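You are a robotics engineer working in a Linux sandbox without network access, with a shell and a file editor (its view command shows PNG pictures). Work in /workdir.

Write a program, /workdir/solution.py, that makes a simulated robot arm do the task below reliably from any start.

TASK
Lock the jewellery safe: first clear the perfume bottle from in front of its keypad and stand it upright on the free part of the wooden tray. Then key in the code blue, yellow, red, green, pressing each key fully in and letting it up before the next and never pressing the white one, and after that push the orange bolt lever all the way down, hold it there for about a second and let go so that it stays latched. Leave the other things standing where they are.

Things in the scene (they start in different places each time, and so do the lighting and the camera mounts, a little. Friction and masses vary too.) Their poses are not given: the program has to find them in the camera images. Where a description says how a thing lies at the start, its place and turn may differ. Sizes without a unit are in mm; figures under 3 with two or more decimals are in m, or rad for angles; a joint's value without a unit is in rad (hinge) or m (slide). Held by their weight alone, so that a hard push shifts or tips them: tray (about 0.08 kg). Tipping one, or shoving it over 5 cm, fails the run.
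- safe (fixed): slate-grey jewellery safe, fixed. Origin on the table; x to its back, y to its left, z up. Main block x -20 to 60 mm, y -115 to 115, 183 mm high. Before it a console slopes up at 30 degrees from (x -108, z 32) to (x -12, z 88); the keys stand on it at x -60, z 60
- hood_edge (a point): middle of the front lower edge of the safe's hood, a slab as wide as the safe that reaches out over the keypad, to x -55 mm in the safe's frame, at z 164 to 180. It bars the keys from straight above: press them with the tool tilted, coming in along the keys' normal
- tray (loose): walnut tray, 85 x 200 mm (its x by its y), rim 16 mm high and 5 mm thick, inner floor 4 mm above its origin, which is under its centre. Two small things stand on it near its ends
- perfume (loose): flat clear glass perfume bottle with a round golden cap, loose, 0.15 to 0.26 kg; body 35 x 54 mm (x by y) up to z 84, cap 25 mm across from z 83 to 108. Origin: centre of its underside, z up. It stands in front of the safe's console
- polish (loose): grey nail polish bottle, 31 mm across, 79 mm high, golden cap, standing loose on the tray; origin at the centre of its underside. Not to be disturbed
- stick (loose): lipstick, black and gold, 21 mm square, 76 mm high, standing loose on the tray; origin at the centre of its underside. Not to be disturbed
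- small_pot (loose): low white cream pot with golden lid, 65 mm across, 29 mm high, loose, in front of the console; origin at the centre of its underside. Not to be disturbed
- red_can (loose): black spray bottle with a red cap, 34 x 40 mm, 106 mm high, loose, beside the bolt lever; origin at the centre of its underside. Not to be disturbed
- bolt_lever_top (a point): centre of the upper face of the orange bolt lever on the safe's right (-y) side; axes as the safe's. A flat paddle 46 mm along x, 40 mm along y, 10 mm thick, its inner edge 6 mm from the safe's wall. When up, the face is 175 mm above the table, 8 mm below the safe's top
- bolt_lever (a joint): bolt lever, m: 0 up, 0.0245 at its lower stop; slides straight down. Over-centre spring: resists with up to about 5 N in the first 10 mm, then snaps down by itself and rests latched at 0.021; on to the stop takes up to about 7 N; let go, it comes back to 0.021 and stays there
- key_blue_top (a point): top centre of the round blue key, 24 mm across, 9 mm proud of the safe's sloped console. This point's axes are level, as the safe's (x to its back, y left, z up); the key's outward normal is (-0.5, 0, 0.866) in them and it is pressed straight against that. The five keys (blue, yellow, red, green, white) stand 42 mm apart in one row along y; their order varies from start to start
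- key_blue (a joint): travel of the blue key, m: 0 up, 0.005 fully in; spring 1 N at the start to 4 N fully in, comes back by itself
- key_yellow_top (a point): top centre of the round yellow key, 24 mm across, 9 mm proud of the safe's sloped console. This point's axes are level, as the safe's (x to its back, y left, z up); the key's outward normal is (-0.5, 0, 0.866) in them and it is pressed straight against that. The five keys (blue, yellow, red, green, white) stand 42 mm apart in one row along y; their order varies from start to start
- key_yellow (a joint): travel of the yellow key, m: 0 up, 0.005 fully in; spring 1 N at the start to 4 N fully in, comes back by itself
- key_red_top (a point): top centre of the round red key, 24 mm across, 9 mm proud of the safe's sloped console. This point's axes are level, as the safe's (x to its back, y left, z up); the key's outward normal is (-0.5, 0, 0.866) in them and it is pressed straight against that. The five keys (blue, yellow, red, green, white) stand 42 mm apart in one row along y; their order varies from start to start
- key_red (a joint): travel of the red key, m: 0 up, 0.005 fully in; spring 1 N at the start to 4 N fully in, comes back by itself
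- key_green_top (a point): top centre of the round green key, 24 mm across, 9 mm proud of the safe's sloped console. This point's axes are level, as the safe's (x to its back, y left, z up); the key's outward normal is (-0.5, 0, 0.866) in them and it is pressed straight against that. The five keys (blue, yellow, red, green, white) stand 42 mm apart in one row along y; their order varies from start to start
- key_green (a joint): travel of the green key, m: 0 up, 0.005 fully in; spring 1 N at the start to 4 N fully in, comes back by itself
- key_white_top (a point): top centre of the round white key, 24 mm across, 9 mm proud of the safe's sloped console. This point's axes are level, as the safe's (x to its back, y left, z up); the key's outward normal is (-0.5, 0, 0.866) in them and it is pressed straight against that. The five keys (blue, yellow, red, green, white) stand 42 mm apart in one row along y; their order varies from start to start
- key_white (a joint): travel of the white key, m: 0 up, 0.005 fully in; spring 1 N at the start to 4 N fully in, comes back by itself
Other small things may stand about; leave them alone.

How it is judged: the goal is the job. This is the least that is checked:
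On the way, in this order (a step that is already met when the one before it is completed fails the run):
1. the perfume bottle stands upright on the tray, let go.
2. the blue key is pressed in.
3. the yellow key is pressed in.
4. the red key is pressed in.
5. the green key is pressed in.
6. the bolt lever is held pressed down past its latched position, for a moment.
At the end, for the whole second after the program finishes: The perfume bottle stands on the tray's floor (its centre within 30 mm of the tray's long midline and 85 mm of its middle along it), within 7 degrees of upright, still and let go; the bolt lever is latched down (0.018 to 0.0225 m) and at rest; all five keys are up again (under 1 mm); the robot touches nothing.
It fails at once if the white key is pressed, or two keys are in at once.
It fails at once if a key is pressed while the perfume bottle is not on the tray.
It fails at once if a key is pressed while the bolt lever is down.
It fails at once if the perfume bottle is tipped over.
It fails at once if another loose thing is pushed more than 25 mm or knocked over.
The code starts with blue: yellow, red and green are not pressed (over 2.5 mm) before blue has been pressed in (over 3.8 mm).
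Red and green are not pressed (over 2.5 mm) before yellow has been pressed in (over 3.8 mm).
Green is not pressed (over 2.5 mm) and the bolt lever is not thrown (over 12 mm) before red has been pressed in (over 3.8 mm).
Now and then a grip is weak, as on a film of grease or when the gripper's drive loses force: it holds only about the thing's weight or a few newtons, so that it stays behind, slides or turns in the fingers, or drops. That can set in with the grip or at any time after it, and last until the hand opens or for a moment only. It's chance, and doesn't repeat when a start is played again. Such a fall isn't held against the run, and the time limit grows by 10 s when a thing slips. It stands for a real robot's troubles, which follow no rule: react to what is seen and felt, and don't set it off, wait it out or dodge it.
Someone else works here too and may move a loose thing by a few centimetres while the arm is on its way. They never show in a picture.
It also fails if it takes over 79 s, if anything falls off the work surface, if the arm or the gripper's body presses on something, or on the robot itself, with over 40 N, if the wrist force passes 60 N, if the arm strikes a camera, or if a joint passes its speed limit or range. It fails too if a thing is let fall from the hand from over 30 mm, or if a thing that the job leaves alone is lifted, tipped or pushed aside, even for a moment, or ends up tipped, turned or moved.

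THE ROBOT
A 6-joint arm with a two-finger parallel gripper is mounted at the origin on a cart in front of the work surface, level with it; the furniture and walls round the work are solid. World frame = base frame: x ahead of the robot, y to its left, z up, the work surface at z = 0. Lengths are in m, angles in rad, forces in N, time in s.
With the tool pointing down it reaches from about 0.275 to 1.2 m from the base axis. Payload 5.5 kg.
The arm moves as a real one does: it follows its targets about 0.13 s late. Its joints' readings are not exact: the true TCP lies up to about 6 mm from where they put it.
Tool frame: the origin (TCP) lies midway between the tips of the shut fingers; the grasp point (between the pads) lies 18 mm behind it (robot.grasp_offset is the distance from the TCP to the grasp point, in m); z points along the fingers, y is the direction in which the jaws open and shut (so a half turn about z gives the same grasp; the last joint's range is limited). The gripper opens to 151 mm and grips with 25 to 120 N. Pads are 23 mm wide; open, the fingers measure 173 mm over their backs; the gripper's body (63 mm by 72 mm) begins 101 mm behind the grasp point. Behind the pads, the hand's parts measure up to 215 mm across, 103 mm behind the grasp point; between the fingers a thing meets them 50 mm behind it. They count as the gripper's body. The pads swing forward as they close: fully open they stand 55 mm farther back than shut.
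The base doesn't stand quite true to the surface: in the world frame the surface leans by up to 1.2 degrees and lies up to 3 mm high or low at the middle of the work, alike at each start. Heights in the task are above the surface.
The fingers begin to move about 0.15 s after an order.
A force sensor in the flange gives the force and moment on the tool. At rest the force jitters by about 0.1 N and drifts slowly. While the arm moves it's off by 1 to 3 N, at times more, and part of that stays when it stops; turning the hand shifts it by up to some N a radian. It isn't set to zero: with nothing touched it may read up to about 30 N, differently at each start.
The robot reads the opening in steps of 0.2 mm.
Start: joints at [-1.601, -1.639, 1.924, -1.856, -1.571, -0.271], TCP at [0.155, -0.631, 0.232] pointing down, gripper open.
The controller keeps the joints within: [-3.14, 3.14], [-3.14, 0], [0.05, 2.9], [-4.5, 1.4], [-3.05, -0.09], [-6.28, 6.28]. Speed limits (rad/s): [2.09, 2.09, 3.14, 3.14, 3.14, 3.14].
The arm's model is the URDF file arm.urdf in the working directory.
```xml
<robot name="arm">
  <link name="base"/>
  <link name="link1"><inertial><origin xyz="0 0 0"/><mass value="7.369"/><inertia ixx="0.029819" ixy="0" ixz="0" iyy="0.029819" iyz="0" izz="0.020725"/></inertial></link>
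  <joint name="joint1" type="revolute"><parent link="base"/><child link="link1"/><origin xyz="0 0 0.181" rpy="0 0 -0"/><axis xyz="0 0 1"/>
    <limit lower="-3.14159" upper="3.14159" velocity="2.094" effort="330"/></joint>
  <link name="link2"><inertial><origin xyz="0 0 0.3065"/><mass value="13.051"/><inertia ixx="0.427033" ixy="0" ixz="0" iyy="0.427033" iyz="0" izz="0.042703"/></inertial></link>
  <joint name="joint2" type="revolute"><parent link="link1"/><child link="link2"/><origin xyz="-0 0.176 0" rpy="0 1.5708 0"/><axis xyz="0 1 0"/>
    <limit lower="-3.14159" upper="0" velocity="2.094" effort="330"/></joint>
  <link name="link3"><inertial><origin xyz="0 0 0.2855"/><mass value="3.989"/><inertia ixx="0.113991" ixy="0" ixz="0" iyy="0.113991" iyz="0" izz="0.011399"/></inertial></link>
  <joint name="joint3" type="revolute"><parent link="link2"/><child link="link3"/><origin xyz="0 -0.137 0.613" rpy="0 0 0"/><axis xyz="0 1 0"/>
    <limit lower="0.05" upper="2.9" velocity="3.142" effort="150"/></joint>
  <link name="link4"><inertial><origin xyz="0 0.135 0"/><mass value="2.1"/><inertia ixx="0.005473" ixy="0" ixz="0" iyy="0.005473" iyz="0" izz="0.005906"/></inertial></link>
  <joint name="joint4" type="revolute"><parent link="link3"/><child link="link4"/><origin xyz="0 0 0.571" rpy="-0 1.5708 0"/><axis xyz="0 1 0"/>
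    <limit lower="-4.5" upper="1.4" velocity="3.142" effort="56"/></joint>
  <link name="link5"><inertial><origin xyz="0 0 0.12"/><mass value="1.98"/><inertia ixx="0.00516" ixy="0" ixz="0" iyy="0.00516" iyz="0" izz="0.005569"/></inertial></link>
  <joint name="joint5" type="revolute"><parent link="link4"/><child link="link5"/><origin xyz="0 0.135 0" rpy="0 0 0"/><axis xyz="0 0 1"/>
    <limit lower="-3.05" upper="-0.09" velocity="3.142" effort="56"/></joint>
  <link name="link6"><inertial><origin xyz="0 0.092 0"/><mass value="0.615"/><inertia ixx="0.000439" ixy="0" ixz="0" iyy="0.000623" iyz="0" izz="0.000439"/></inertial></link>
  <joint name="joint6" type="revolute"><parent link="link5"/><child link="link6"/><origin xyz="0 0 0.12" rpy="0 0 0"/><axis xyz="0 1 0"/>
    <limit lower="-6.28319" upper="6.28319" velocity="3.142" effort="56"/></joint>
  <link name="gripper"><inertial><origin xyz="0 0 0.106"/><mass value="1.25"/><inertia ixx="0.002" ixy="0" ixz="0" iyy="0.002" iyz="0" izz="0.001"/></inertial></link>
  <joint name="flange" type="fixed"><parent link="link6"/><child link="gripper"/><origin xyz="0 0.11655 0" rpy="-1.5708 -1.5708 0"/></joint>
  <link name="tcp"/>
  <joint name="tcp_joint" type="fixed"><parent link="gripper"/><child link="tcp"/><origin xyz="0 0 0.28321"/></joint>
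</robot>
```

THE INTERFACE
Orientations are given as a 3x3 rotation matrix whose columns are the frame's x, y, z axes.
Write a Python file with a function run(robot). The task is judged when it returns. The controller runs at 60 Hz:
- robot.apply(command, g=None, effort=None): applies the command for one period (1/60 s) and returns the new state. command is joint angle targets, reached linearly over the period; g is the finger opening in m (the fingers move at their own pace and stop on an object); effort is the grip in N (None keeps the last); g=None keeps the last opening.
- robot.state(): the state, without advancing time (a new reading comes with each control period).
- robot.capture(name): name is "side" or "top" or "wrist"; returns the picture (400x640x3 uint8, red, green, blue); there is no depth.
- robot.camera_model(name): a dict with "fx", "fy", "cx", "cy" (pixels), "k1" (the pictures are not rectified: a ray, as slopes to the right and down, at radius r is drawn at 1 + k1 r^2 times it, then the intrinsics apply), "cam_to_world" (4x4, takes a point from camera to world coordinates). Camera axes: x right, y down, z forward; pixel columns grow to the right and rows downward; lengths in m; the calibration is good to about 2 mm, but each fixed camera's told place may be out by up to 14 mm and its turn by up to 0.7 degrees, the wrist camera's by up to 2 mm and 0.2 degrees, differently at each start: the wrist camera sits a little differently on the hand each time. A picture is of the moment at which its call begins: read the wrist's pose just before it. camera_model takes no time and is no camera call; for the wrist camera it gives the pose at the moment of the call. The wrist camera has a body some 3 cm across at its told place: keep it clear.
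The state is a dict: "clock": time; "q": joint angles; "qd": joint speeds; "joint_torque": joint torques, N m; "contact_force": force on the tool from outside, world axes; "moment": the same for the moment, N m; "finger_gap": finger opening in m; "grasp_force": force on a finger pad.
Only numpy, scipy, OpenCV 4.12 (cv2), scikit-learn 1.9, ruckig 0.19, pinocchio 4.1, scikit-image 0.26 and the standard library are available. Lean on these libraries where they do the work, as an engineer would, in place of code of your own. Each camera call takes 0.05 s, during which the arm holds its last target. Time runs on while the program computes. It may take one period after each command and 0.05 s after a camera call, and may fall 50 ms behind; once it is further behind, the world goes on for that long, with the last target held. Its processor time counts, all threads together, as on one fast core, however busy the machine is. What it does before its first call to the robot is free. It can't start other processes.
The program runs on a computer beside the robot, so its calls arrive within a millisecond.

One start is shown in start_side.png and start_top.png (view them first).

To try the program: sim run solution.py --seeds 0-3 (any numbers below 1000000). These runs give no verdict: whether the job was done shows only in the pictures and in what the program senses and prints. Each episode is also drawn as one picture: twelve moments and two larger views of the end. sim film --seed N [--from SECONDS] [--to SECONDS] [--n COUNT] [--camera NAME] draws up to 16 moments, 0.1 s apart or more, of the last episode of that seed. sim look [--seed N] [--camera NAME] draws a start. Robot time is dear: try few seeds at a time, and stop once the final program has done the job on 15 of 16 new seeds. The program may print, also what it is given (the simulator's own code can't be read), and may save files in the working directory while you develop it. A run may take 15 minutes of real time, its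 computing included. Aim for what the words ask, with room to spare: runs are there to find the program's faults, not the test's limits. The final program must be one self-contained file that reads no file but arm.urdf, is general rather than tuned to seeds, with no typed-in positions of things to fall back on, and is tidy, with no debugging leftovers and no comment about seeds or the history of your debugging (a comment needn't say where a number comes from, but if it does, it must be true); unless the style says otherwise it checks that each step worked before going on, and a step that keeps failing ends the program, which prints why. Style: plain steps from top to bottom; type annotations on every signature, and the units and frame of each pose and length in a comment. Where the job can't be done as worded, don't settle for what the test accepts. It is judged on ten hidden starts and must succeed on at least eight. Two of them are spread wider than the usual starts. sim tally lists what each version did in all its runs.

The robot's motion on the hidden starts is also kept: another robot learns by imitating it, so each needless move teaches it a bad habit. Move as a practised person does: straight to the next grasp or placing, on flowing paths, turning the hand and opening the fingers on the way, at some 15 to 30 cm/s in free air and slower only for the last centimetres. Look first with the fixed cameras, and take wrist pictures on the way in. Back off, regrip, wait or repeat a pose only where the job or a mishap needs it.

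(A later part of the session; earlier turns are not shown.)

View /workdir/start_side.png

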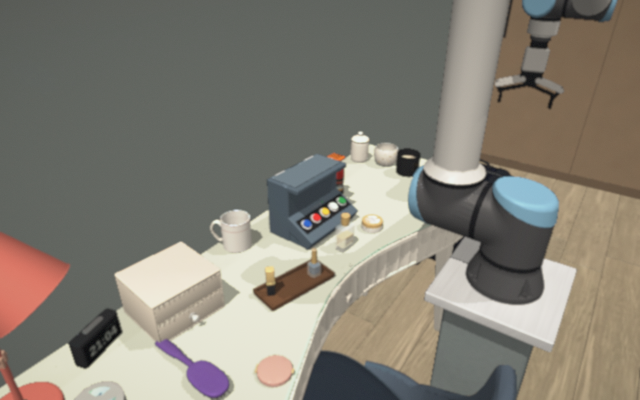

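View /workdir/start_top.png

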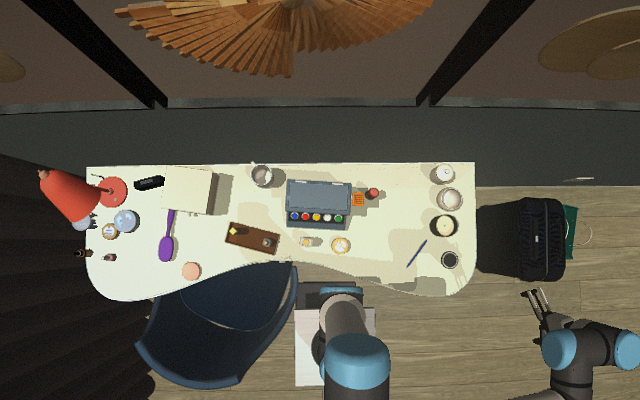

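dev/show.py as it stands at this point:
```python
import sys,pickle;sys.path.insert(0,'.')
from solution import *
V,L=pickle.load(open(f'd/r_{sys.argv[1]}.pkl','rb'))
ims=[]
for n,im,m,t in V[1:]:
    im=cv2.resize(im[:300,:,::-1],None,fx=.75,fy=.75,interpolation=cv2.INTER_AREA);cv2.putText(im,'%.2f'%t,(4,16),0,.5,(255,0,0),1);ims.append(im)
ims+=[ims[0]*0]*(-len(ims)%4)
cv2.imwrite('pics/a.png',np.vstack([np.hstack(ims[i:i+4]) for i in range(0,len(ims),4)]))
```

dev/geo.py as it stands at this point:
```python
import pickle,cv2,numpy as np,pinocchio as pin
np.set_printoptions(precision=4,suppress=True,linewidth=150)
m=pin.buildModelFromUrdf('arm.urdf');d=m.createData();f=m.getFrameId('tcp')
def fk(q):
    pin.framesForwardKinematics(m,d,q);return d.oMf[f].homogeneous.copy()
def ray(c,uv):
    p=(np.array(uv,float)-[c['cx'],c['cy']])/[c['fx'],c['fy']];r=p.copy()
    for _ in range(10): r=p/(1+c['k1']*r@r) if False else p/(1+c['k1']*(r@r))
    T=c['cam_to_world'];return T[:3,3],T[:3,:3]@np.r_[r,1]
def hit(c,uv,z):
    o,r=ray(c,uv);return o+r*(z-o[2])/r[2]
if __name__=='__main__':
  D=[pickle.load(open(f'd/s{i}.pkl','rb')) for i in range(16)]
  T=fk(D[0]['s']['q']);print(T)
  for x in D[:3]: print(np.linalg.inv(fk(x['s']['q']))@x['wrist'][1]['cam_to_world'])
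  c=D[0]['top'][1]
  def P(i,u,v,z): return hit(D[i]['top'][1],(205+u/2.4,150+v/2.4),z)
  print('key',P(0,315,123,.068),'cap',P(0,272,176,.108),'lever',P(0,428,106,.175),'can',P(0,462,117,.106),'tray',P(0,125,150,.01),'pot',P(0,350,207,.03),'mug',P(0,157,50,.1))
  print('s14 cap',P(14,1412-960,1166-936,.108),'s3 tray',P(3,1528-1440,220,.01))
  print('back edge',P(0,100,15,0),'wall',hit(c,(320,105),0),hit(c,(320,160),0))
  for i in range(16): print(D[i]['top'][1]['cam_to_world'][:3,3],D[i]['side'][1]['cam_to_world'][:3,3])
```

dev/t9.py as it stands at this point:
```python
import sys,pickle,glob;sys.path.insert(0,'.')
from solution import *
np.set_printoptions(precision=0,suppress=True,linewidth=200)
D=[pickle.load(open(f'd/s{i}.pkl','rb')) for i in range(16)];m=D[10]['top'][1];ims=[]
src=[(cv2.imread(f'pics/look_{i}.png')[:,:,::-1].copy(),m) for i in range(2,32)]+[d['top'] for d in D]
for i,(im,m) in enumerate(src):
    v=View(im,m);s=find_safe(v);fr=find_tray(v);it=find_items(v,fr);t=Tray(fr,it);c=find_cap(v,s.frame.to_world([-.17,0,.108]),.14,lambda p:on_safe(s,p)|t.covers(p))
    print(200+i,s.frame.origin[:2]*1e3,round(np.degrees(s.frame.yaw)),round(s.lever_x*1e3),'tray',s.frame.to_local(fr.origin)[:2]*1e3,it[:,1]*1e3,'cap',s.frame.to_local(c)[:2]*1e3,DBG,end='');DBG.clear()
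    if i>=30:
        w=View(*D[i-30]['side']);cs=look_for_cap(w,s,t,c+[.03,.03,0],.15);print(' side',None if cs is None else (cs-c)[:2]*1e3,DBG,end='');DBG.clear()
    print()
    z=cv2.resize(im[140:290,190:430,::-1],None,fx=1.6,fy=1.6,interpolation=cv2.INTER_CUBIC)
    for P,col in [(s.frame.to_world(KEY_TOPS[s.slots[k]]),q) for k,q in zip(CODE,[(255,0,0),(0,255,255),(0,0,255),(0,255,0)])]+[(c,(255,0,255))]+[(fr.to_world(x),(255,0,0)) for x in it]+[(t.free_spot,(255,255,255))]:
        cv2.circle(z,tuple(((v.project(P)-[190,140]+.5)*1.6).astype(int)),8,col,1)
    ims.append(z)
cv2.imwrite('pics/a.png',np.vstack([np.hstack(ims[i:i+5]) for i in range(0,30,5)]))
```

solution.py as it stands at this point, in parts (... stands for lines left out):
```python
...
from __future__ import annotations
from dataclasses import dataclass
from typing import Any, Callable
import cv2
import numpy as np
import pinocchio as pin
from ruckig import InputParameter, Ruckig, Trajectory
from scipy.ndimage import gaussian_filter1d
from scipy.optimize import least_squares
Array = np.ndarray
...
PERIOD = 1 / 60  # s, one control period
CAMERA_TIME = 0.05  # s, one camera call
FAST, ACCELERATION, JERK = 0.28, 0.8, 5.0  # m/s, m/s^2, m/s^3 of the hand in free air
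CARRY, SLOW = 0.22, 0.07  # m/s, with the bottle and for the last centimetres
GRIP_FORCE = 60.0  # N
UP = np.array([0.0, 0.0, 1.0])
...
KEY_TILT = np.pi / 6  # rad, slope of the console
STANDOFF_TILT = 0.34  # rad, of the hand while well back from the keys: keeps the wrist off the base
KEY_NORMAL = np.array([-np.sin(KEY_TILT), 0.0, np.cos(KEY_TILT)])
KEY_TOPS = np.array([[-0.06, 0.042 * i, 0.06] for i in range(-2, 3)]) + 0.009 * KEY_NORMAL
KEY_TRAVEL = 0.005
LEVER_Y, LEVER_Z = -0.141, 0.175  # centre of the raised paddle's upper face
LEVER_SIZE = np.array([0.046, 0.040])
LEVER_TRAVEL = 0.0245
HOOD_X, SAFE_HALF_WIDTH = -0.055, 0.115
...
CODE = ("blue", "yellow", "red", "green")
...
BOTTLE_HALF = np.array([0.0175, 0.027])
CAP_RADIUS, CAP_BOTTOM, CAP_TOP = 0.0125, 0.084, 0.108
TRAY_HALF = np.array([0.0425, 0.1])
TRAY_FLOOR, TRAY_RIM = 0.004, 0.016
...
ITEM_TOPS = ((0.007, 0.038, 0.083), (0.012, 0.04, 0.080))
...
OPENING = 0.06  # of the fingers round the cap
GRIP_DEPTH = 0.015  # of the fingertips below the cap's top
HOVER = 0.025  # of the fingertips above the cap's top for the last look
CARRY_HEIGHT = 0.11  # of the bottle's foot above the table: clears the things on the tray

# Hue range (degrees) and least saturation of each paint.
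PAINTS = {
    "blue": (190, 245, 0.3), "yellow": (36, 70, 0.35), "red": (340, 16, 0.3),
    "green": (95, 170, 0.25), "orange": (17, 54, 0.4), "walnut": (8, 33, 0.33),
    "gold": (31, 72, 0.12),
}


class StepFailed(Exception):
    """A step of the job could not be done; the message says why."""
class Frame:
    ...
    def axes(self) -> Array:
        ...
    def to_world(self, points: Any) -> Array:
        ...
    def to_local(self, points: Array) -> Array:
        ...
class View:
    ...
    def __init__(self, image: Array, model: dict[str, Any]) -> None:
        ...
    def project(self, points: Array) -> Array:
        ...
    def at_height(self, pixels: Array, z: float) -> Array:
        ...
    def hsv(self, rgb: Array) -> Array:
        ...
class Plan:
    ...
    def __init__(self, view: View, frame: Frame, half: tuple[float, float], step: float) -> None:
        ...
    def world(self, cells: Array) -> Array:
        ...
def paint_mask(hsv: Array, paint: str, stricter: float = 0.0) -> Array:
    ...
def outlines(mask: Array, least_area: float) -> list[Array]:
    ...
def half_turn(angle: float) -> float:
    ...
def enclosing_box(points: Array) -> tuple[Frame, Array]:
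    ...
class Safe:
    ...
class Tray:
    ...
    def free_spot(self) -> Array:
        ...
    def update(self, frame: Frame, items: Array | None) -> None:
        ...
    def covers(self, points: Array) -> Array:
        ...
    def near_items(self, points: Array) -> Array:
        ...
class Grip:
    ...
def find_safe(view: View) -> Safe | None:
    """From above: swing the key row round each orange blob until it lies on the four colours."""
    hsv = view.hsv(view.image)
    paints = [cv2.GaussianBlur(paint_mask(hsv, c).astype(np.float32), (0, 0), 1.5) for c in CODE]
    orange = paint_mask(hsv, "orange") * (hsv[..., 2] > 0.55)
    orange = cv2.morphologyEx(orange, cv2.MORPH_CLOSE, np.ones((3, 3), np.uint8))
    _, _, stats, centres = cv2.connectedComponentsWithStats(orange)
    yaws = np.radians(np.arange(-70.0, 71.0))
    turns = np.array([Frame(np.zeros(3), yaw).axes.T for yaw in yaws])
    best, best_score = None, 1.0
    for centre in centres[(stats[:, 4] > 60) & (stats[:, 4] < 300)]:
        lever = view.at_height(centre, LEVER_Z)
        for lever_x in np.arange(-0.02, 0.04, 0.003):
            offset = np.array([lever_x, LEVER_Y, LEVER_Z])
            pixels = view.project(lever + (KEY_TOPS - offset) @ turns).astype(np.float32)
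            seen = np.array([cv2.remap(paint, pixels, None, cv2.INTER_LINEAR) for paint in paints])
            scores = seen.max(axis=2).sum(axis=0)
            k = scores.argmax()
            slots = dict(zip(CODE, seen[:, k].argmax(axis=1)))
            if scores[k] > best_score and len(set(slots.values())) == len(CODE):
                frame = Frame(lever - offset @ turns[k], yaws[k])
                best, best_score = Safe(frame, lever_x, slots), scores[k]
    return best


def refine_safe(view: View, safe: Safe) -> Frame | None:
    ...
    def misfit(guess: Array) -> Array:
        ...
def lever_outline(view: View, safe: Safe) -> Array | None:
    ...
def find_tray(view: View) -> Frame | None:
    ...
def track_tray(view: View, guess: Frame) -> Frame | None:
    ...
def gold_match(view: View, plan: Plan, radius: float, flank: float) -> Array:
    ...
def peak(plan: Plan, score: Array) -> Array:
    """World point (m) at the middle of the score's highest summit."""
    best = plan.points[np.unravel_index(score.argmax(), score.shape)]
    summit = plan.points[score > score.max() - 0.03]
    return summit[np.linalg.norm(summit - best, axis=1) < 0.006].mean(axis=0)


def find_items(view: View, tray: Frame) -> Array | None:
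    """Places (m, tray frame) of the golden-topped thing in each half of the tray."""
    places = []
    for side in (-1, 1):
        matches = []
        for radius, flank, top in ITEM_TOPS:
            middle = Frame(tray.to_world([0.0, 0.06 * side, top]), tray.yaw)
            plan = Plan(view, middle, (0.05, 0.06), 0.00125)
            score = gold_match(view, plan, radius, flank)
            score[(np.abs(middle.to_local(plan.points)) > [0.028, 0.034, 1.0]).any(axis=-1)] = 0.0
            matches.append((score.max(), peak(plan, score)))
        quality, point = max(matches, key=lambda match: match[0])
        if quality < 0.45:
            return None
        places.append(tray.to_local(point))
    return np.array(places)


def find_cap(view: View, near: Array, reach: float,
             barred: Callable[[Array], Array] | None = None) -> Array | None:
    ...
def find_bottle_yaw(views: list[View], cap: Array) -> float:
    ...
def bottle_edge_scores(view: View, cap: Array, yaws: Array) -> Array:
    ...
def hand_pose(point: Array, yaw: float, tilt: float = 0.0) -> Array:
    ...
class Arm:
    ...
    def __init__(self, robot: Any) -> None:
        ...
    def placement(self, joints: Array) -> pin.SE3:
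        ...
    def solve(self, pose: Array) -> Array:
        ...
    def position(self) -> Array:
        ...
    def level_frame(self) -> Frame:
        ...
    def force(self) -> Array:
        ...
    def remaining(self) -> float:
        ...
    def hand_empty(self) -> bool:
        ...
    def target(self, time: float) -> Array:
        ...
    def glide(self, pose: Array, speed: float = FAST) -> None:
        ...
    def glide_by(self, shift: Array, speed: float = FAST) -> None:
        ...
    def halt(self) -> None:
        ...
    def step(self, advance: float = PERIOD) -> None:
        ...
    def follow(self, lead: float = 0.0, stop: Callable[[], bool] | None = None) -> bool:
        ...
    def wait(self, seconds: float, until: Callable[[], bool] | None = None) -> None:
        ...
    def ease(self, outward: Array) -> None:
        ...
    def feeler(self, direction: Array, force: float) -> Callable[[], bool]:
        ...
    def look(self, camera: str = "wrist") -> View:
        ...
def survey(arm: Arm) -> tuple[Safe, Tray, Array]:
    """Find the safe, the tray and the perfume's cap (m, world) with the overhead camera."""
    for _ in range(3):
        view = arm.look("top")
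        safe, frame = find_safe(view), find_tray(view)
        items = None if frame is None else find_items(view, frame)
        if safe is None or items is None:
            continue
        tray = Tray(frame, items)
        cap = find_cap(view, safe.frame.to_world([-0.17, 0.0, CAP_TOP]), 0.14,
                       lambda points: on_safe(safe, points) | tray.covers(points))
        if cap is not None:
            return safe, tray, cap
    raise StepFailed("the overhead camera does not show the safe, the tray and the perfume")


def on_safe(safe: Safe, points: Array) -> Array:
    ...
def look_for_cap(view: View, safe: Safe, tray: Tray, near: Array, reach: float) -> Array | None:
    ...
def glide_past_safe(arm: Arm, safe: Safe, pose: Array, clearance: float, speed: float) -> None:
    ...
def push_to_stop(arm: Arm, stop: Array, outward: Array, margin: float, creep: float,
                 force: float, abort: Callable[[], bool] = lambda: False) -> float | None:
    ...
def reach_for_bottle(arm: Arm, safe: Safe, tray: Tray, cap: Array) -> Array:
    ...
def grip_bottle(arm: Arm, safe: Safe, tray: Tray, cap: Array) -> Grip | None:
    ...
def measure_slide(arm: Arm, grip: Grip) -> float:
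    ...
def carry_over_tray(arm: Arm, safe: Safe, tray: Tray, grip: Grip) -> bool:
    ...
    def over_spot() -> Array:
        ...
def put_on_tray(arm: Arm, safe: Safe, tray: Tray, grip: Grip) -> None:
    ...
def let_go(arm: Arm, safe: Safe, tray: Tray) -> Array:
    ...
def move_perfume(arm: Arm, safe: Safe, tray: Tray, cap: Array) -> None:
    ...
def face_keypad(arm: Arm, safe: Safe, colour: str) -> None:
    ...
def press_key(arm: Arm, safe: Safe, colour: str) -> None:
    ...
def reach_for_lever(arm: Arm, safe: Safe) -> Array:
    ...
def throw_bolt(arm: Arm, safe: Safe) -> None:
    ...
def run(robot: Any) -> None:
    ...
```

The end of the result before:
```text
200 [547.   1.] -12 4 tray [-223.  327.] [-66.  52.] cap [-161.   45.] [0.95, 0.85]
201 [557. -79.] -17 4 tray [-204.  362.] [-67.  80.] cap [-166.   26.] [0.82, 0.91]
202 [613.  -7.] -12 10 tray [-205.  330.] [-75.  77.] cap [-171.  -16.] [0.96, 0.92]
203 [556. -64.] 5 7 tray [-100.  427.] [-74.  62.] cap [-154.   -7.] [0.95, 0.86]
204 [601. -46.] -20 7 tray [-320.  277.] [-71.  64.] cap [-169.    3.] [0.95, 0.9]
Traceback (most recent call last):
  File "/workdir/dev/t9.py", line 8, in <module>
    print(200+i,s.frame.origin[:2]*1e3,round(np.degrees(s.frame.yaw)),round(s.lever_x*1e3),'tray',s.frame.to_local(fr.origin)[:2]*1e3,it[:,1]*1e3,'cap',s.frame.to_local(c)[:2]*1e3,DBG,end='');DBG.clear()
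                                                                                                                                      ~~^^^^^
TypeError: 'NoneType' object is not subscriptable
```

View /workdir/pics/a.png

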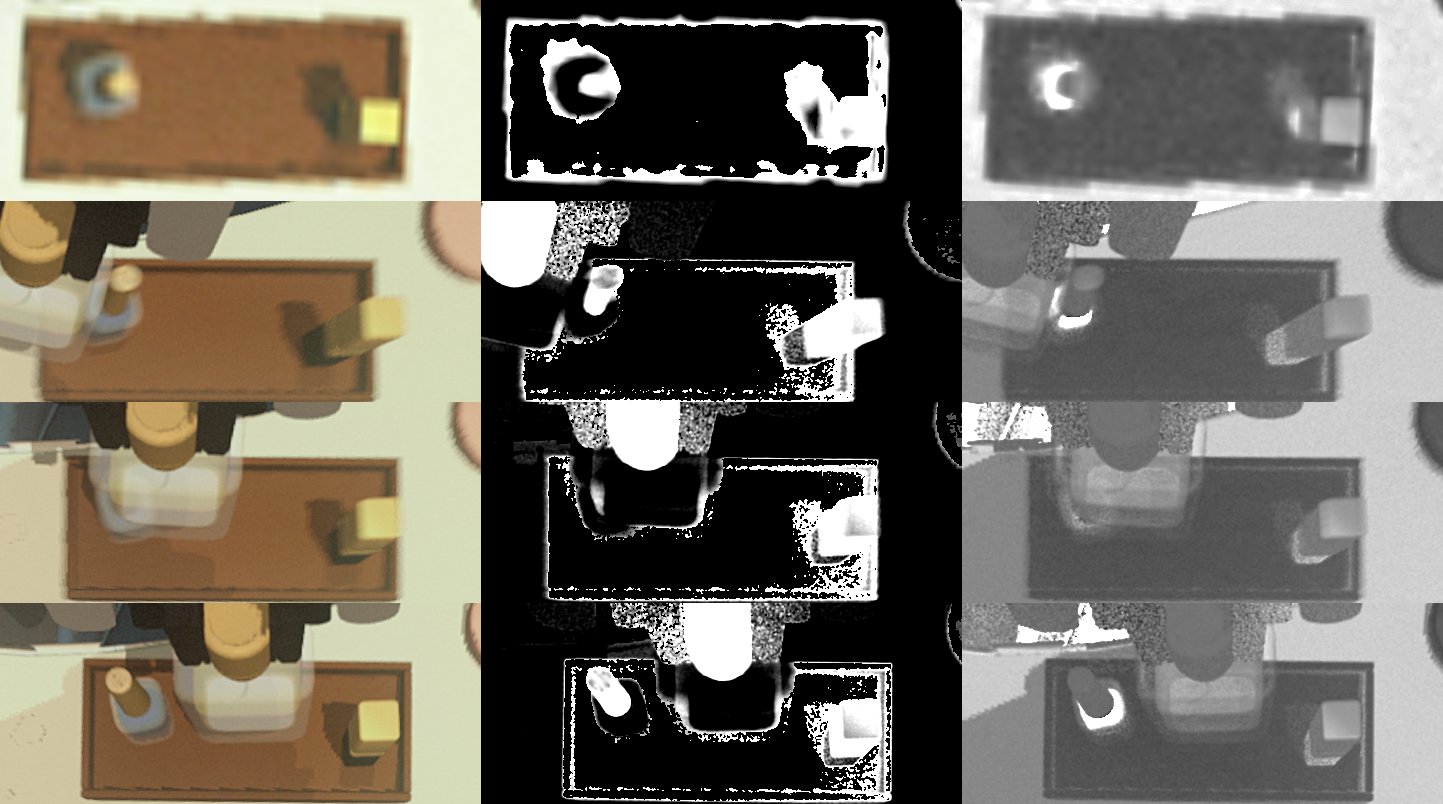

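```bash
cd /workdir; sed -i 's/^        if quality < 0.45:/        DBG.append(round(float(quality),2))\n        if quality < 0.45:/' solution.py; python - <<'E'
s=open('dev/t9.py').read()
s=s.replace("it=find_items(v,fr);","it=find_items(v,fr)\n    if it is None:\n        it=np.zeros((2,3));p=Plan(v,Frame(fr.origin+.08*UP,fr.yaw),(.05,.12),.0005);g=paint_mask(p.hsv,'gold')*np.clip((p.hsv-[30,.12,.2])/[4,.2,.3],0,1).prod(-1);B.append(np.hstack([p.rgb[:,:,::-1],np.dstack([g*255]*3).astype('u1'),np.dstack([np.clip(p.hsv[...,0]*3,0,255)]*3).astype('u1')]))\n    ").replace("ims=[]","ims=[];B=[]")+"if B: cv2.imwrite('pics/b.png',np.vstack(B))"
open('dev/t9.py','w').write(s)
E
python dev/t9.py
```

```text
200 [547.   1.] -12 4 tray [-223.  327.] [-66.  52.] cap [-161.   45.] [0.95, 0.85, 0.73, 0.85]
201 [557. -79.] -17 4 tray [-204.  362.] [-67.  80.] cap [-166.   26.] [0.82, 0.56, 0.77, 0.91]
202 [613.  -7.] -12 10 tray [-205.  330.] [-75.  77.] cap [-171.  -16.] [0.96, 0.88, 0.66, 0.92]
203 [556. -64.] 5 7 tray [-100.  427.] [-74.  62.] cap [-154.   -7.] [0.95, 0.7, 0.8, 0.86]
204 [601. -46.] -20 7 tray [-320.  277.] [-71.  64.] cap [-169.    3.] [0.95, 0.81, 0.86, 0.9]
205 [594. -46.] -12 7 tray [-183.  334.] [0. 0.] cap [-152.   -5.] [0.94, 0.44, 0.89]
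206 [596.  47.] 2 4 tray [-83. 252.] [-65.  45.] cap [-164.    5.] [0.83, 0.81, 0.86, 0.87]
207 [590. -73.] 1 7 tray [-155.  328.] [-71.  66.] cap [-152.   28.] [0.92, 0.71, 0.85, 0.92]
208 [ 617. -120.] 4 -2 tray [-88. 453.] [-60.  50.] cap [-166.   54.] [0.88, 0.84, 0.73, 0.86]
209 [520. -94.] -27 7 tray [-324.  338.] [-72.  66.] cap [-172.   55.] [0.92, 0.77, 0.85, 0.86]
210 [ 567. -106.] 7 4 tray [-54. 562.] [-69.  70.] cap [-151.   -8.] [0.94, 0.71, 0.76, 0.86]
211 [ 585. -117.] -21 4 tray [-305.  379.] [-68.  46.] cap [-165.   37.] [0.91, 0.83, 0.88, 0.9]
212 [631. -91.] -4 1 tray [-159.  295.] [-66.  66.] cap [-168.   22.] [0.81, 0.69, 0.83, 0.88]
213 [600. -25.] -6 7 tray [-190.  187.] [-67.  62.] cap [-168.   -4.] [0.87, 0.82, 0.82, 0.9]
214 [581. -98.] 9 10 tray [-117.  327.] [-61.  48.] cap [-169.   24.] [0.83, 0.61, 0.74, 0.84]
215 [ 613. -105.] -12 7 tray [-187.  395.] [-76.  61.] cap [-164.   32.] [0.98, 0.9, 0.73, 0.86]
216 [603.  31.] 1 -2 tray [-205.  329.] [-63.  68.] cap [-169.   29.] [0.82, 0.84, 0.71, 0.88]
217 [598. -85.] -7 1 tray [-240.  470.] [-69.  44.] cap [-150.   71.] [0.9, 0.85, 0.54, 0.86]
218 [591. -38.] 18 1 tray [ -1. 362.] [-70.  54.] cap [-165.   32.] [0.92, 0.87, 0.74, 0.89]
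219 [624. -60.] 13 1 tray [-61. 380.] [-66.  46.] cap [-165.   56.] [0.85, 0.84, 0.74, 0.8]
220 [618. -94.] 11 4 tray [-116.  341.] [-64.  72.] cap [-166.   -3.] [0.89, 0.85, 0.9, 0.82]
221 [555. -65.] -18 4 tray [-310.  404.] [-64.  58.] cap [-160.   66.] [0.76, 0.8, 0.57, 0.83]
222 [587.  33.] 1 4 tray [-165.  361.] [-57.  63.] cap [-171.   12.] [0.69, 0.76, 0.6, 0.86]
223 [ 546. -122.] 6 4 tray [-106.  458.] [-60.  79.] cap [-161.   -9.] [0.85, 0.87, 0.8, 0.89]
224 [ 568. -126.] -33 4 tray [-409.  257.] [-74.  58.] cap [-171.   75.] [0.89, 0.73, 0.79, 0.87]
225 [ 529. -158.] -4 7 tray [-188.  512.] [-67.  52.] cap [-154.    1.] [0.92, 0.84, 0.7, 0.85]
226 [ 604. -171.] -16 4 tray [-359.  467.] [-65.  55.] cap [-161.   27.] [0.71, 0.74, 0.7, 0.85]
227 [542. -37.] 1 7 tray [-104.  390.] [-79.  48.] cap [-152.    8.] [0.89, 0.85, 0.75, 0.9]
228 [569. -35.] -6 4 tray [-161.  328.] [-62.  68.] cap [-156.   68.] [0.91, 0.8, 0.8, 0.85]
229 [612.  29.] -13 7 tray [-219.  230.] [-69.  62.] cap [-154.   -6.] [0.92, 0.82, 0.84, 0.89]
230 [625.   5.] -20 4 tray [-204.  279.] [-64.  68.] cap [-164.   38.] [0.95, 0.8, 0.8, 0.86] side [-25.  28.] [0.76]
231 [578.  99.] 3 1 tray [-109.  286.] [-78.  78.] cap [-171.   43.] [0.92, 0.84, 0.75, 0.88] side [  5. -16.] [0.79]
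232 [645.  13.] -11 7 tray [-178.  299.] [-66.  50.] cap [-165.   62.] [0.93, 0.85, 0.7, 0.88] side [ 1. 16.] [0.78]
233 [588. -53.] 16 4 tray [-70. 472.] [-73.  45.] cap [-154.   45.] [0.94, 0.86, 0.57, 0.87] side [ 9. -8.] [0.63]
234 [592.  77.] -10 -5 tray [-164.  238.] [-58.  70.] cap [-161.   36.] [0.84, 0.88, 0.72, 0.82] side [1. 9.] [0.78]
235 [592.  85.] 5 -2 tray [-93. 248.] [-75.  63.] cap [-156.   30.] [0.86, 0.86, 0.75, 0.82] side [1. 2.] [0.72]
236 [620. -87.] 14 4 tray [-114.  365.] [-78.  65.] cap [-156.   11.] [0.82, 0.87, 0.71, 0.83] side [5. 0.] [0.79]
237 [642.  70.] 2 1 tray [-187.  373.] [-61.  74.] cap [-167.   14.] [0.88, 0.83, 0.58, 0.85] side [1. 9.] [0.67]
238 [608.  14.] -13 4 tray [-190.  273.] [-67.  79.] cap [-152.   48.] [0.89, 0.75, 0.73, 0.76] side [  5. -24.] [0.75]
239 [618. -21.] -10 4 tray [-171.  219.] [-61.  59.] cap [-165.   21.] [0.93, 0.8, 0.83, 0.83] side [-26.  41.] [0.77]
240 [616.   6.] -1 4 tray [-156.  273.] [-63.  72.] cap [-155.   61.] [0.87, 0.9, 0.83, 0.85] side [-5. 23.] [0.65]
241 [600.  55.] -19 1 tray [-226.  211.] [-61.  72.] cap [-168.   -7.] [0.92, 0.9, 0.73, 0.89] side [ 47. -10.] [0.77]
242 [642.  68.] 0 1 tray [-93. 281.] [-58.  52.] cap [-159.   26.] [0.91, 0.64, 0.84, 0.88] side [10. -7.] [0.71]
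243 [608.  33.] 11 4 tray [-53. 336.] [-73.  53.] cap [-159.   27.] [0.86, 0.71, 0.82, 0.84] side [-16.  -7.] [0.7]
244 [ 543. -135.] 18 4 tray [ 10. 426.] [-75.  44.] cap [-155.    6.] [0.93, 0.87, 0.76, 0.87] side [ 17. -18.] [0.72]
245 [567. -47.] -26 4 tray [-333.  354.] [-63.  77.] cap [-165.   29.] [0.78, 0.83, 0.63, 0.76] side [-7.  4.] [0.74]
```

View /workdir/pics/a.png

View /workdir/pics/b.png

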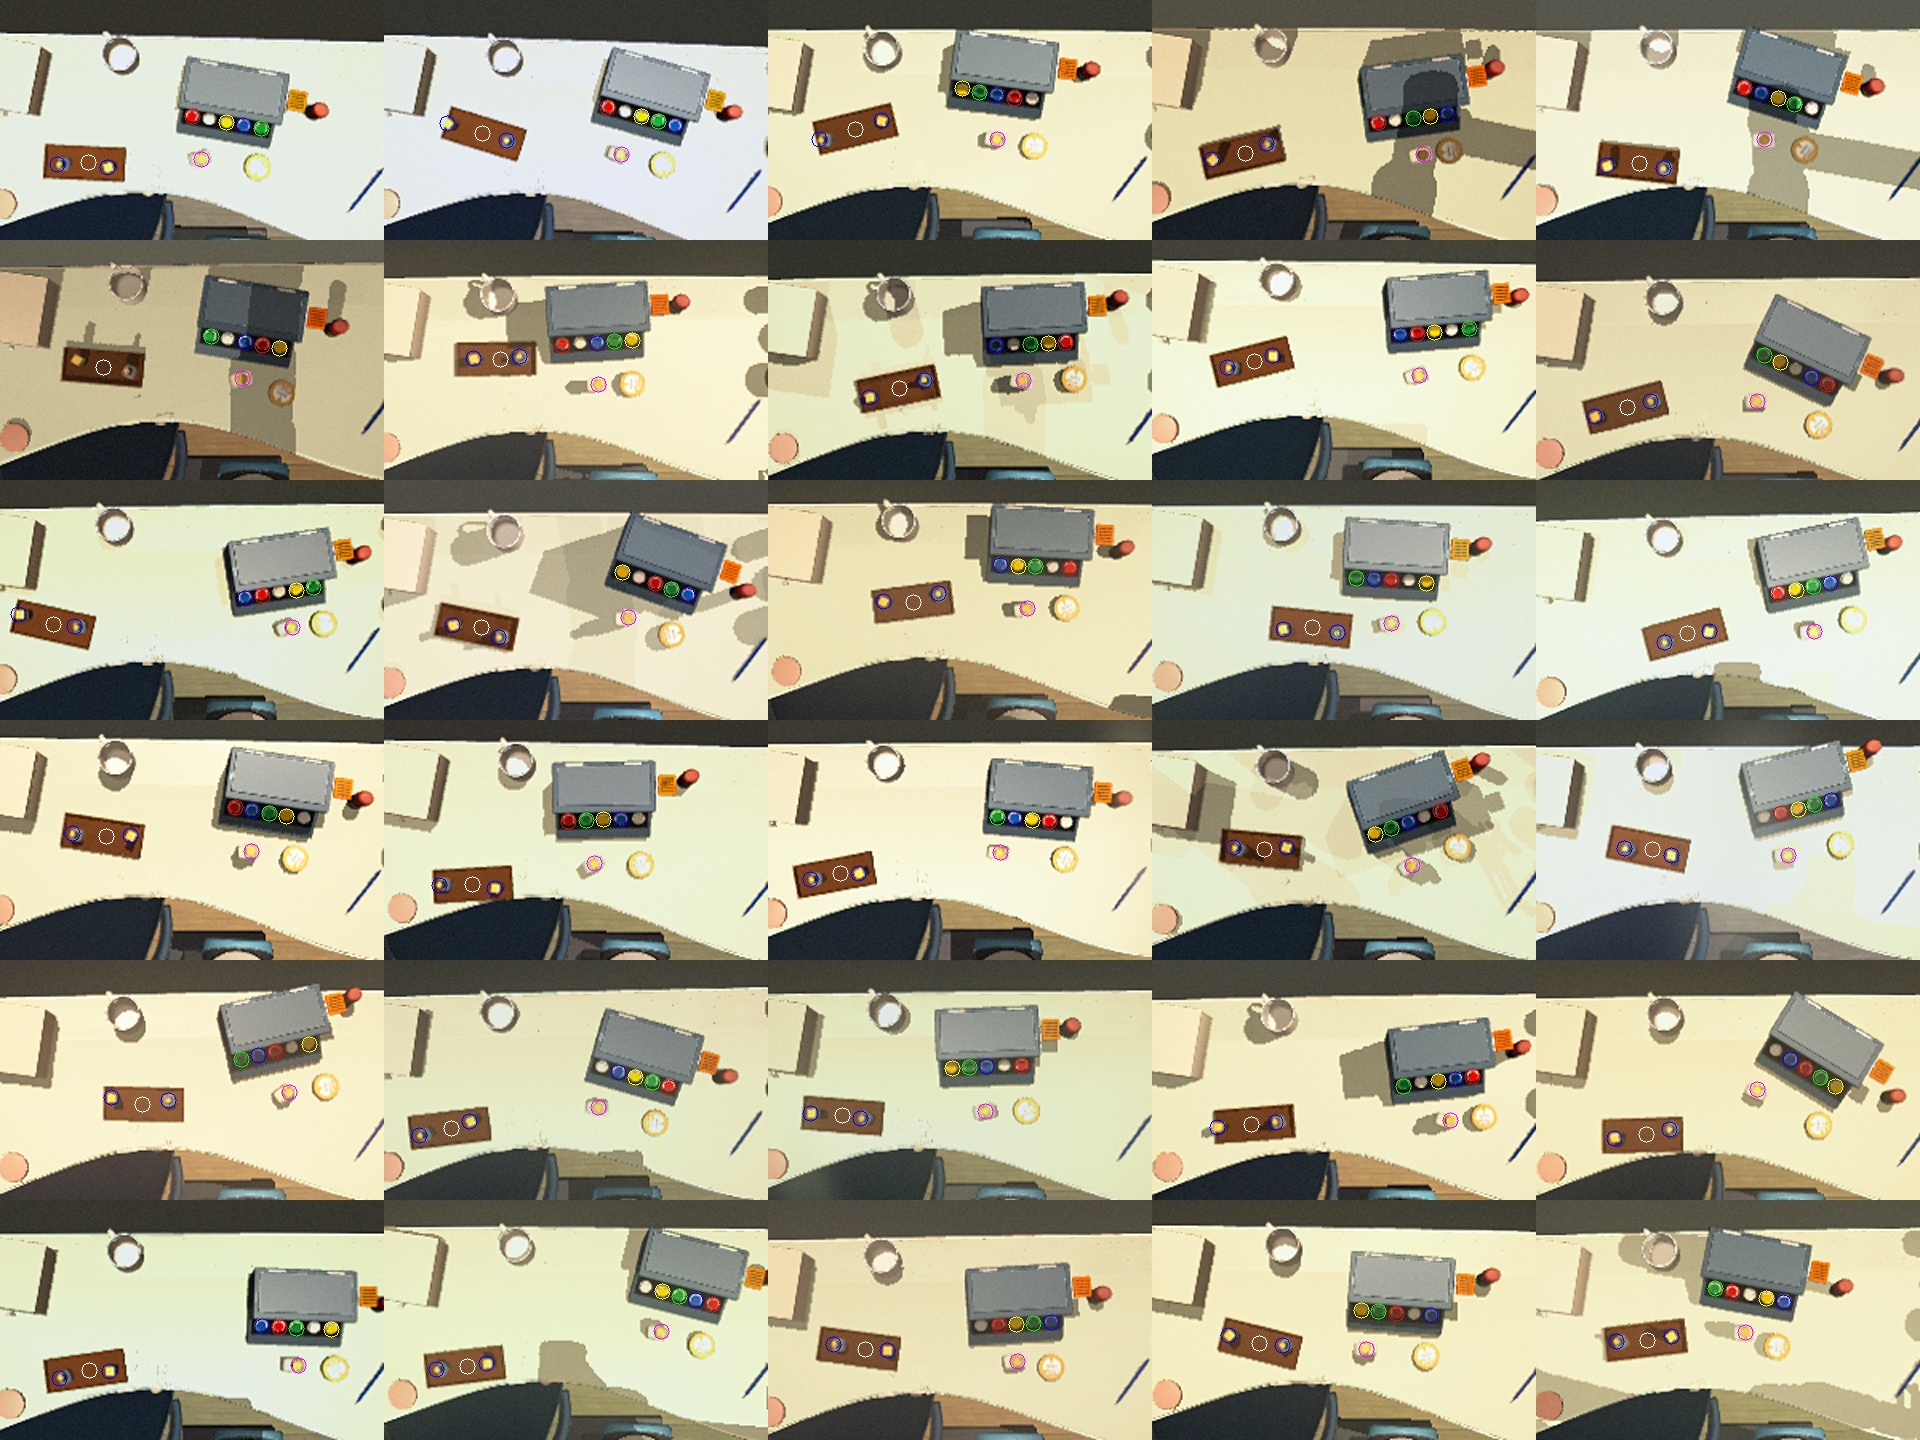

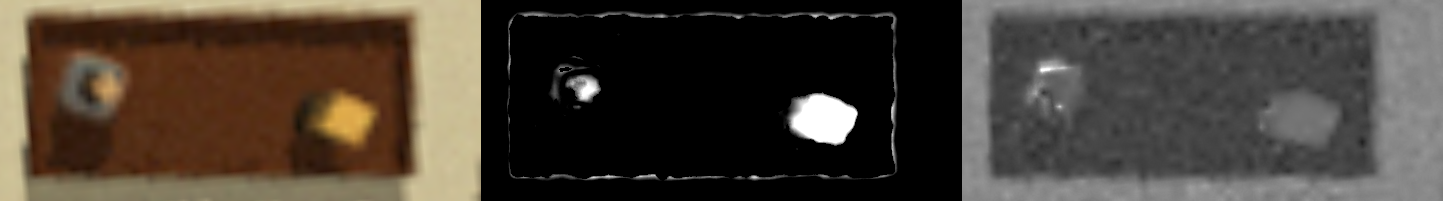

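```bash
cd /workdir; python - <<'E'
s=open('solution.py').read()
s=s.replace('''def find_items(view: View, tray: Frame) -> Array | None:
    """Places (m, tray frame) of the golden-topped thing in each half of the tray."""''','''def find_items(view: View, tray: Frame, least_match: float = 0.55) -> Array | None:
    """Places (m, tray frame) of the golden-topped thing in each half of the tray."""''').replace("quality < 0.45","quality < least_match").replace("None if frame is None else find_items(view, frame)","None if frame is None else find_items(view, frame, 0.15)")
s=s.replace('hsv[..., 2] > 0.55','hsv[..., 2] > 0.35').replace('"orange": (17, 54','"orange": (14, 54')
open('solution.py','w').write(s)
s=open('dev/t9.py').read().replace("find_items(v,fr)","find_items(v,fr,.15)").replace("    print()","    h=Plan(v,Frame(s.frame.to_world([s.lever_x,LEVER_Y,LEVER_Z]),0),(.012,.012),.003).hsv.reshape(-1,3);print(' lever',np.median(h,0)*[1,100,100])")
open('dev/t9.py','w').write(s)
E
python dev/t9.py | sed 's/tray.* lever/ /' | paste - - 
cat > dev/inj.py <<'E'


_run1 = _run
def _run(robot):
    mode, val = MODE
    class I:
        grasp_offset=.018
        def __init__(s): s.t0=None; s.n=0; s.t=0
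        def state(s): return robot.state()
        def camera_model(s,n):
            m=robot.camera_model(n); s.n+=1
            if mode=='shift' and s.n<=2:
                m=dict(m); m['cam_to_world']=m['cam_to_world'].copy(); m['cam_to_world'][:2,3]+=val
            return m
        def capture(s,n): return robot.capture(n)
        def apply(s,q,g=None,e=None):
            if mode=='drop' and s.t0 is not None and val[0]<s.t-s.t0<val[1]: g=0.029
            st=robot.apply(q,g,e); s.t=st['clock']
            if s.t0 is None and st['grasp_force']>54: s.t0=s.t; print('grip at',s.t)
            return st
    _run1(I())
E
cat > dev/goi.sh <<'E'
cd /workdir; (cat solution.py dev/tail.py dev/inj.py; echo "MODE=$2") > dev/inject.py; sim run dev/inject.py --seeds $1 | grep -v -e printed: | sed 's/DBG //g;s/(forces.*limit)//'
E
sh dev/goi.sh 106 "('drop',(0.0,0.3))"; sh dev/goi.sh 100 "('shift',(-0.02,0.025))"; sh dev/goi.sh 101 "('drop',(0.7,0.9))"
```

```text
200 [546.   1.] -12 4   [38. 97. 84.]	201 [556. -79.] -17 4   [43. 93. 83.]
202 [613.  -7.] -12 10   [28. 93. 87.]	203 [556. -64.] 5 7   [ 25. 100.  84.]
204 [601. -46.] -20 7   [30. 99. 87.]	205 [593. -46.] -12 7   [ 22. 100.  84.]
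206 [596.  47.] 2 4   [24. 86. 92.]	207 [590. -73.] 1 7   [32. 94. 81.]
208 [ 617. -120.] 4 -2   [30. 97. 83.]	209 [520. -94.] -28 10   [23. 78. 86.]
210 [ 567. -108.] 7 4   [34. 93. 80.]	211 [ 585. -117.] -21 4   [ 26. 100.  94.]
212 [631. -91.] -4 1   [26. 83. 88.]	213 [599. -25.] -6 7   [42. 69. 86.]
214 [ 581. -107.] 3 22   [35. 73. 84.]	215 [ 613. -105.] -12 7   [31. 83. 93.]
216 [603.  31.] 1 -2   [34. 96. 82.]	217 [593. -98.] -15 22   [30. 77. 86.]
218 [591. -39.] 17 4   [34. 99. 82.]	219 [624. -60.] 12 4   [37. 83. 82.]
220 [618. -96.] 10 7   [28. 85. 90.]	221 [555. -65.] -18 4   [26. 74. 83.]
222 [586.  33.] 0 7   [33. 71. 84.]	223 [ 545. -122.] 6 4   [26. 97. 91.]
224 [ 568. -126.] -33 4   [28. 77. 89.]	225 [ 528. -159.] -5 10   [32. 96. 81.]
226 [ 604. -173.] -17 7   [33. 81. 84.]	227 [544. -38.] 0 7   [24. 86. 93.]
228 [569. -35.] -6 4   [28. 80. 91.]	229 [612.  29.] -13 7   [27. 89. 86.]
230 [625.   5.] -20 4   [ 28. 100.  95.]	231 [578.  99.] 3 1   [30. 98. 89.]
232 [645.  13.] -11 7   [ 29. 100.  85.]	233 [588. -54.] 16 4   [28. 93. 89.]
234 [592.  77.] -10 -5   [39. 93. 87.]	235 [592.  85.] 5 -2   [40. 90. 89.]
236 [620. -87.] 13 7   [39. 77. 81.]	237 [642.  70.] 2 1   [37. 92. 83.]
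238 [608.  14.] -13 4   [40. 96. 85.]	239 [620. -22.] -11 4   [41. 87. 88.]
240 [616.   6.] -1 4   [29. 88. 92.]	241 [600.  55.] -19 1   [ 26. 100.  91.]
242 [642.  68.] 0 1   [38. 92. 86.]	243 [609.  32.] 11 4   [30. 78. 86.]
244 [ 542. -136.] 18 7   [29. 97. 91.]	245 [567. -47.] -26 4   [45. 60. 93.]
seed 106: ran (27.92 s)
  peaks : {'wrist_N': 18.73, 'joint_speed': 0.42}
    grip at 4.3667
    The bottle slipped from the fingers.
    placed [-0.0331 -0.3011  0.104 ] 5.7833
    slide 0.0016 short -0.0028 [-0.0769  0.0431] 0.25
    placed [ 0.0005 -0.0014  0.108 ] 12.1
    safe [ 0.6261 -0.0702  0.0078] -0.19 blue -0.3 yellow 0.2 red -0.1 green 0.1 lever 1.2 width 0.036000000000000004
    The perfume is on the tray, the code is in and the bolt is latched.
    tag 3935015
seed 106 drawn, picture: /workdir/pics/film_44_106.png
1 run
seed 100: ran (27.33 s)
  peaks : {'wrist_N': 18.72, 'joint_speed': 0.4}
    grip at 4.9667
    slide 0.0009 short -0.0033 [-0.0594  0.0711] 0.12
    placed [0.0005 0.0009 0.108 ] 9.9833
    safe [ 0.5443 -0.0891  0.0089] -0.66 blue -2.2 yellow 0.2 red -0.3 green 1.0 lever -1.0 width 0.036000000000000004
    The perfume is on the tray, the code is in and the bolt is latched.
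    tag 3978165
seed 100 drawn, picture: /workdir/pics/film_45_100.png
1 run
seed 101: ran (16.27 s)
  peaks : {'wrist_N': 10.54, 'joint_speed': 0.37}
    grip at 4.5
    The bottle slipped from the fingers.
    placed [ 0.0539 -0.1815  0.104 ] 6.5
    The fingers did not shut on the cap.
    The bottle slipped from the fingers.
    placed [ 0.0635 -0.1601  0.104 ] 9.75
    The fingers did not shut on the cap.
    The bottle slipped from the fingers.
    placed [ 0.0635 -0.1594  0.104 ] 12.2333
    The fingers did not shut on the cap.
    The bottle slipped from the fingers.
    placed [ 0.0637 -0.1588  0.104 ] 14.7167
    Stopped: the perfume does not get onto the tray.
    tag 4045354
seed 101 drawn, picture: /workdir/pics/film_46_101.png
1 run
```

```bash
cd /workdir; python dev/show.py 4045354; sim film --seed 101 --from 5.1 --to 6.6 --n 16 --camera wrist; sed -i 's/"orange": (14, 54/"orange": (18, 54/; s/hsv\[..., 2\] > 0.35/hsv[..., 2] > 0.45/' solution.py; cp pics/a.png pics/c.png; python dev/t9.py | sed 's/tray.* lever.*/ /' | paste - - - -; ls -t pics | head -4
```

View /workdir/pics/c.png

```text
picture: /workdir/pics/part_0_101.png
200 [547.   1.] -12 4  	201 [557. -79.] -17 4  	202 [613.  -7.] -12 10  	203 [556. -64.] 5 7  
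204 [601. -46.] -20 7  	205 [594. -46.] -12 7  	206 [596.  47.] 2 4  	207 [590. -73.] 1 7  
208 [ 617. -120.] 4 -2  	209 [520. -94.] -28 10  	210 [ 567. -107.] 7 4  	211 [ 585. -117.] -21 4  
212 [631. -91.] -4 1  	213 [600. -25.] -6 7  	214 [583. -98.] 8 10  	215 [ 613. -105.] -12 7  
216 [603.  31.] 1 -2  	217 [598. -86.] -7 1  	218 [591. -39.] 17 4  	219 [624. -60.] 13 1  
220 [618. -94.] 11 4  	221 [555. -65.] -18 4  	222 [586.  33.] 0 7  	223 [ 546. -122.] 6 4  
224 [ 568. -126.] -33 4  	225 [ 529. -159.] -5 10  	226 [ 604. -172.] -16 4  	227 [545. -37.] 1 4  
228 [569. -35.] -6 4  	229 [612.  29.] -13 7  	230 [625.   5.] -20 4  	231 [578.  99.] 3 1  
232 [645.  13.] -11 7  	233 [588. -53.] 16 4  	234 [592.  77.] -10 -5  	235 [592.  85.] 5 -2  
236 [620. -87.] 13 7  	237 [642.  70.] 2 1  	238 [608.  14.] -13 4  	239 [618. -21.] -10 4  
240 [616.   6.] -1 4  	241 [600.  55.] -19 1  	242 [642.  68.] 0 1  	243 [608.  33.] 11 4  
244 [ 544. -135.] 18 4  	245 [567. -47.] -26 4  		
a.png
c.png
part_0_101.png
film_46_101.png
```

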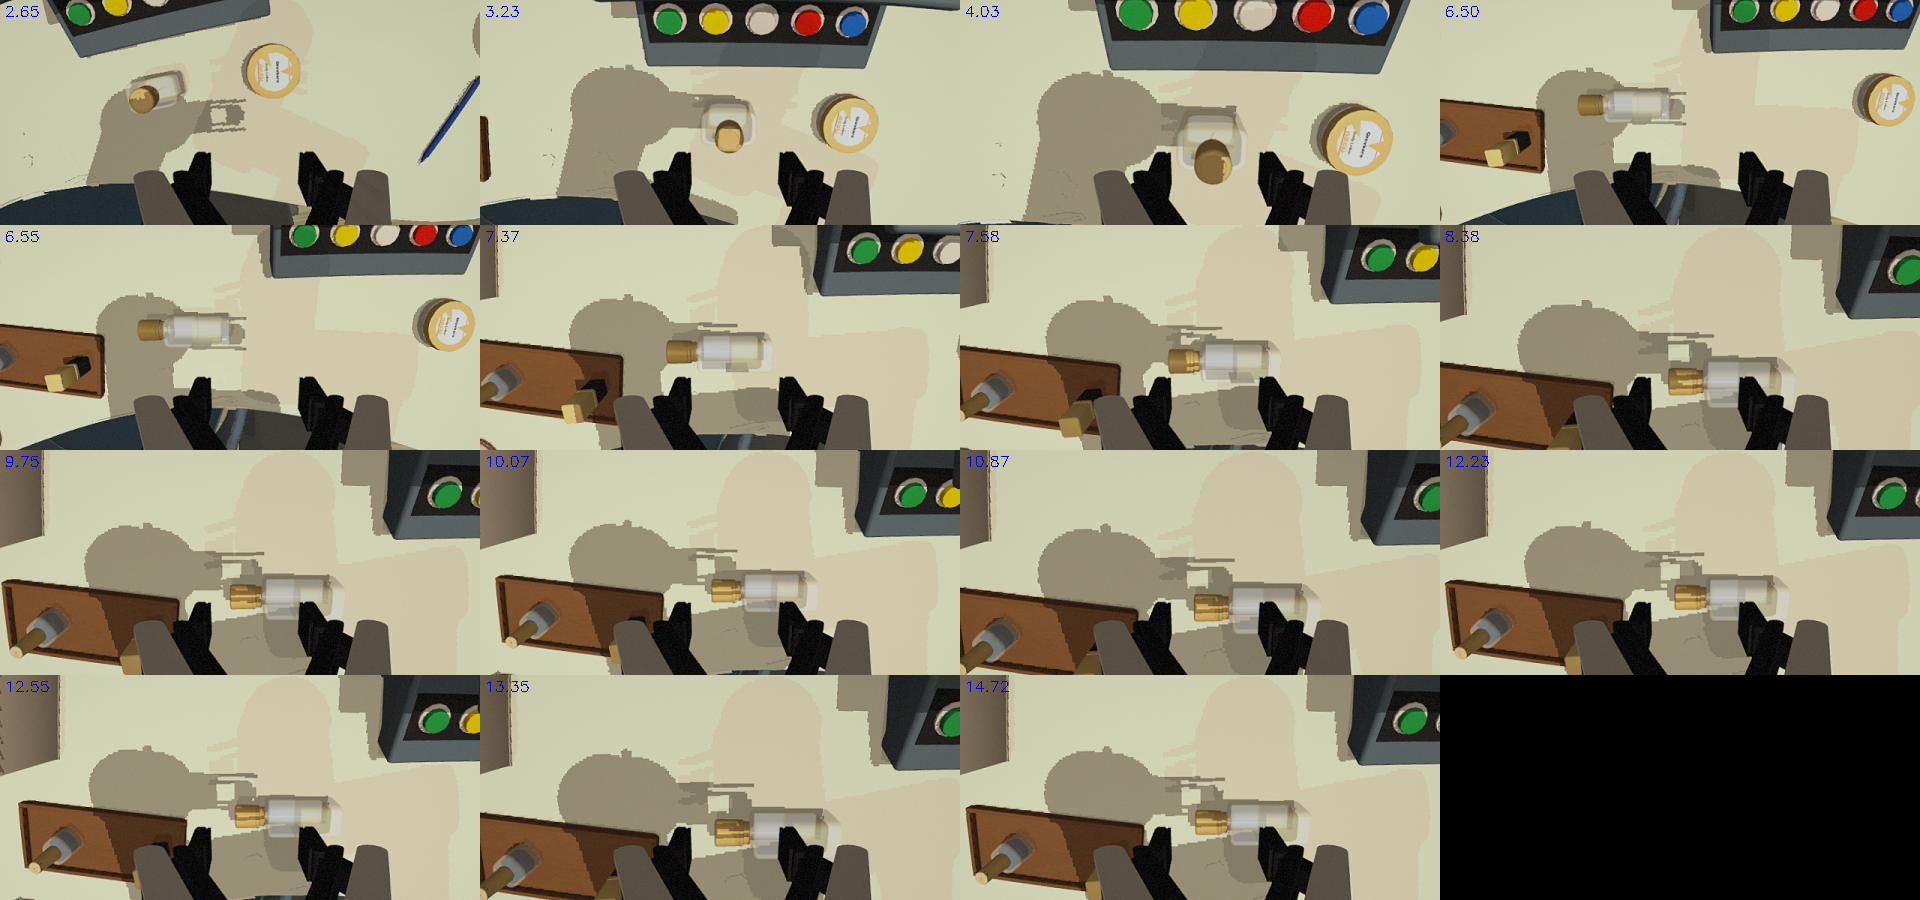

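```bash
cd /workdir; cat > dev/t10.py <<'E'
import sys,pickle,glob;sys.path.insert(0,'.');sys.path.insert(0,'dev')
from solution import *
from geo import fk
def sc(v,p):
    c=find_cap(v,p,.09)
    pl=Plan(v,Frame(c,0.),(.04,.04),.001);near=np.linalg.norm(pl.points-c,axis=-1)<.012
    return [round(float(gold_match(v,pl,r,.024)[near].max()),2) for r in (.0125,.0095)]
for f in sorted(glob.glob('d/r_*')):
    V,L=pickle.load(open(f,'rb'));T=np.array([l[2]['clock'] for l in L])
    ks=[2,3] if '4045354' not in f else range(4,16)
    print(f,[sc(View(*V[k][1:3]),np.r_[fk(L[min(np.searchsorted(T,V[k][3]),len(L)-1)][2]['q'])[:2,3],.108]) for k in ks])
E
python dev/t10.py
```

```text
d/r_3935015.pkl [[0.9, 0.71], [0.8, 0.71]]
d/r_3978165.pkl [[0.89, 0.71], [0.9, 0.68]]
d/r_3980104.pkl [[0.93, 0.67], [0.92, 0.68]]
d/r_4021549.pkl [[0.9, 0.69], [0.9, 0.7]]
d/r_4026582.pkl [[0.91, 0.65], [0.88, 0.61]]
d/r_4038510.pkl [[0.76, 0.59], [0.79, 0.59]]
Traceback (most recent call last):
  File "/workdir/dev/t10.py", line 11, in <module>
    print(f,[sc(View(*V[k][1:3]),np.r_[fk(L[min(np.searchsorted(T,V[k][3]),len(L)-1)][2]['q'])[:2,3],.108]) for k in ks])
             ~~^^^^^^^^^^^^^^^^^^^^^^^^^^^^^^^^^^^^^^^^^^^^^^^^^^^^^^^^^^^^^^^^^^^^^^^^^^^^^^^^^^^^^^^^^^^^
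  File "/workdir/dev/t10.py", line 6, in sc
    pl=Plan(v,Frame(c,0.),(.04,.04),.001);near=np.linalg.norm(pl.points-c,axis=-1)<.012
  File "/workdir/solution.py", line 133, in __init__
    self.points = self.world(np.stack(np.indices(2 * self.middle + 1), axis=-1))
                  ~~~~~~~~~~^^^^^^^^^^^^^^^^^^^^^^^^^^^^^^^^^^^^^^^^^^^^^^^^^^^^
  File "/workdir/solution.py", line 140, in world
    return self.frame.origin + ((cells - self.middle) * self.step) @ self.frame.axes[:, :2].T
           ~~~~~~~~~~~~~~~~~~^~~~~~~~~~~~~~~~~~~~~~~~~~~~~~~~~~~~~~~~~~~~~~~~~~~~~~~~~~~~~~~~
TypeError: unsupported operand type(s) for +: 'NoneType' and 'float'
```

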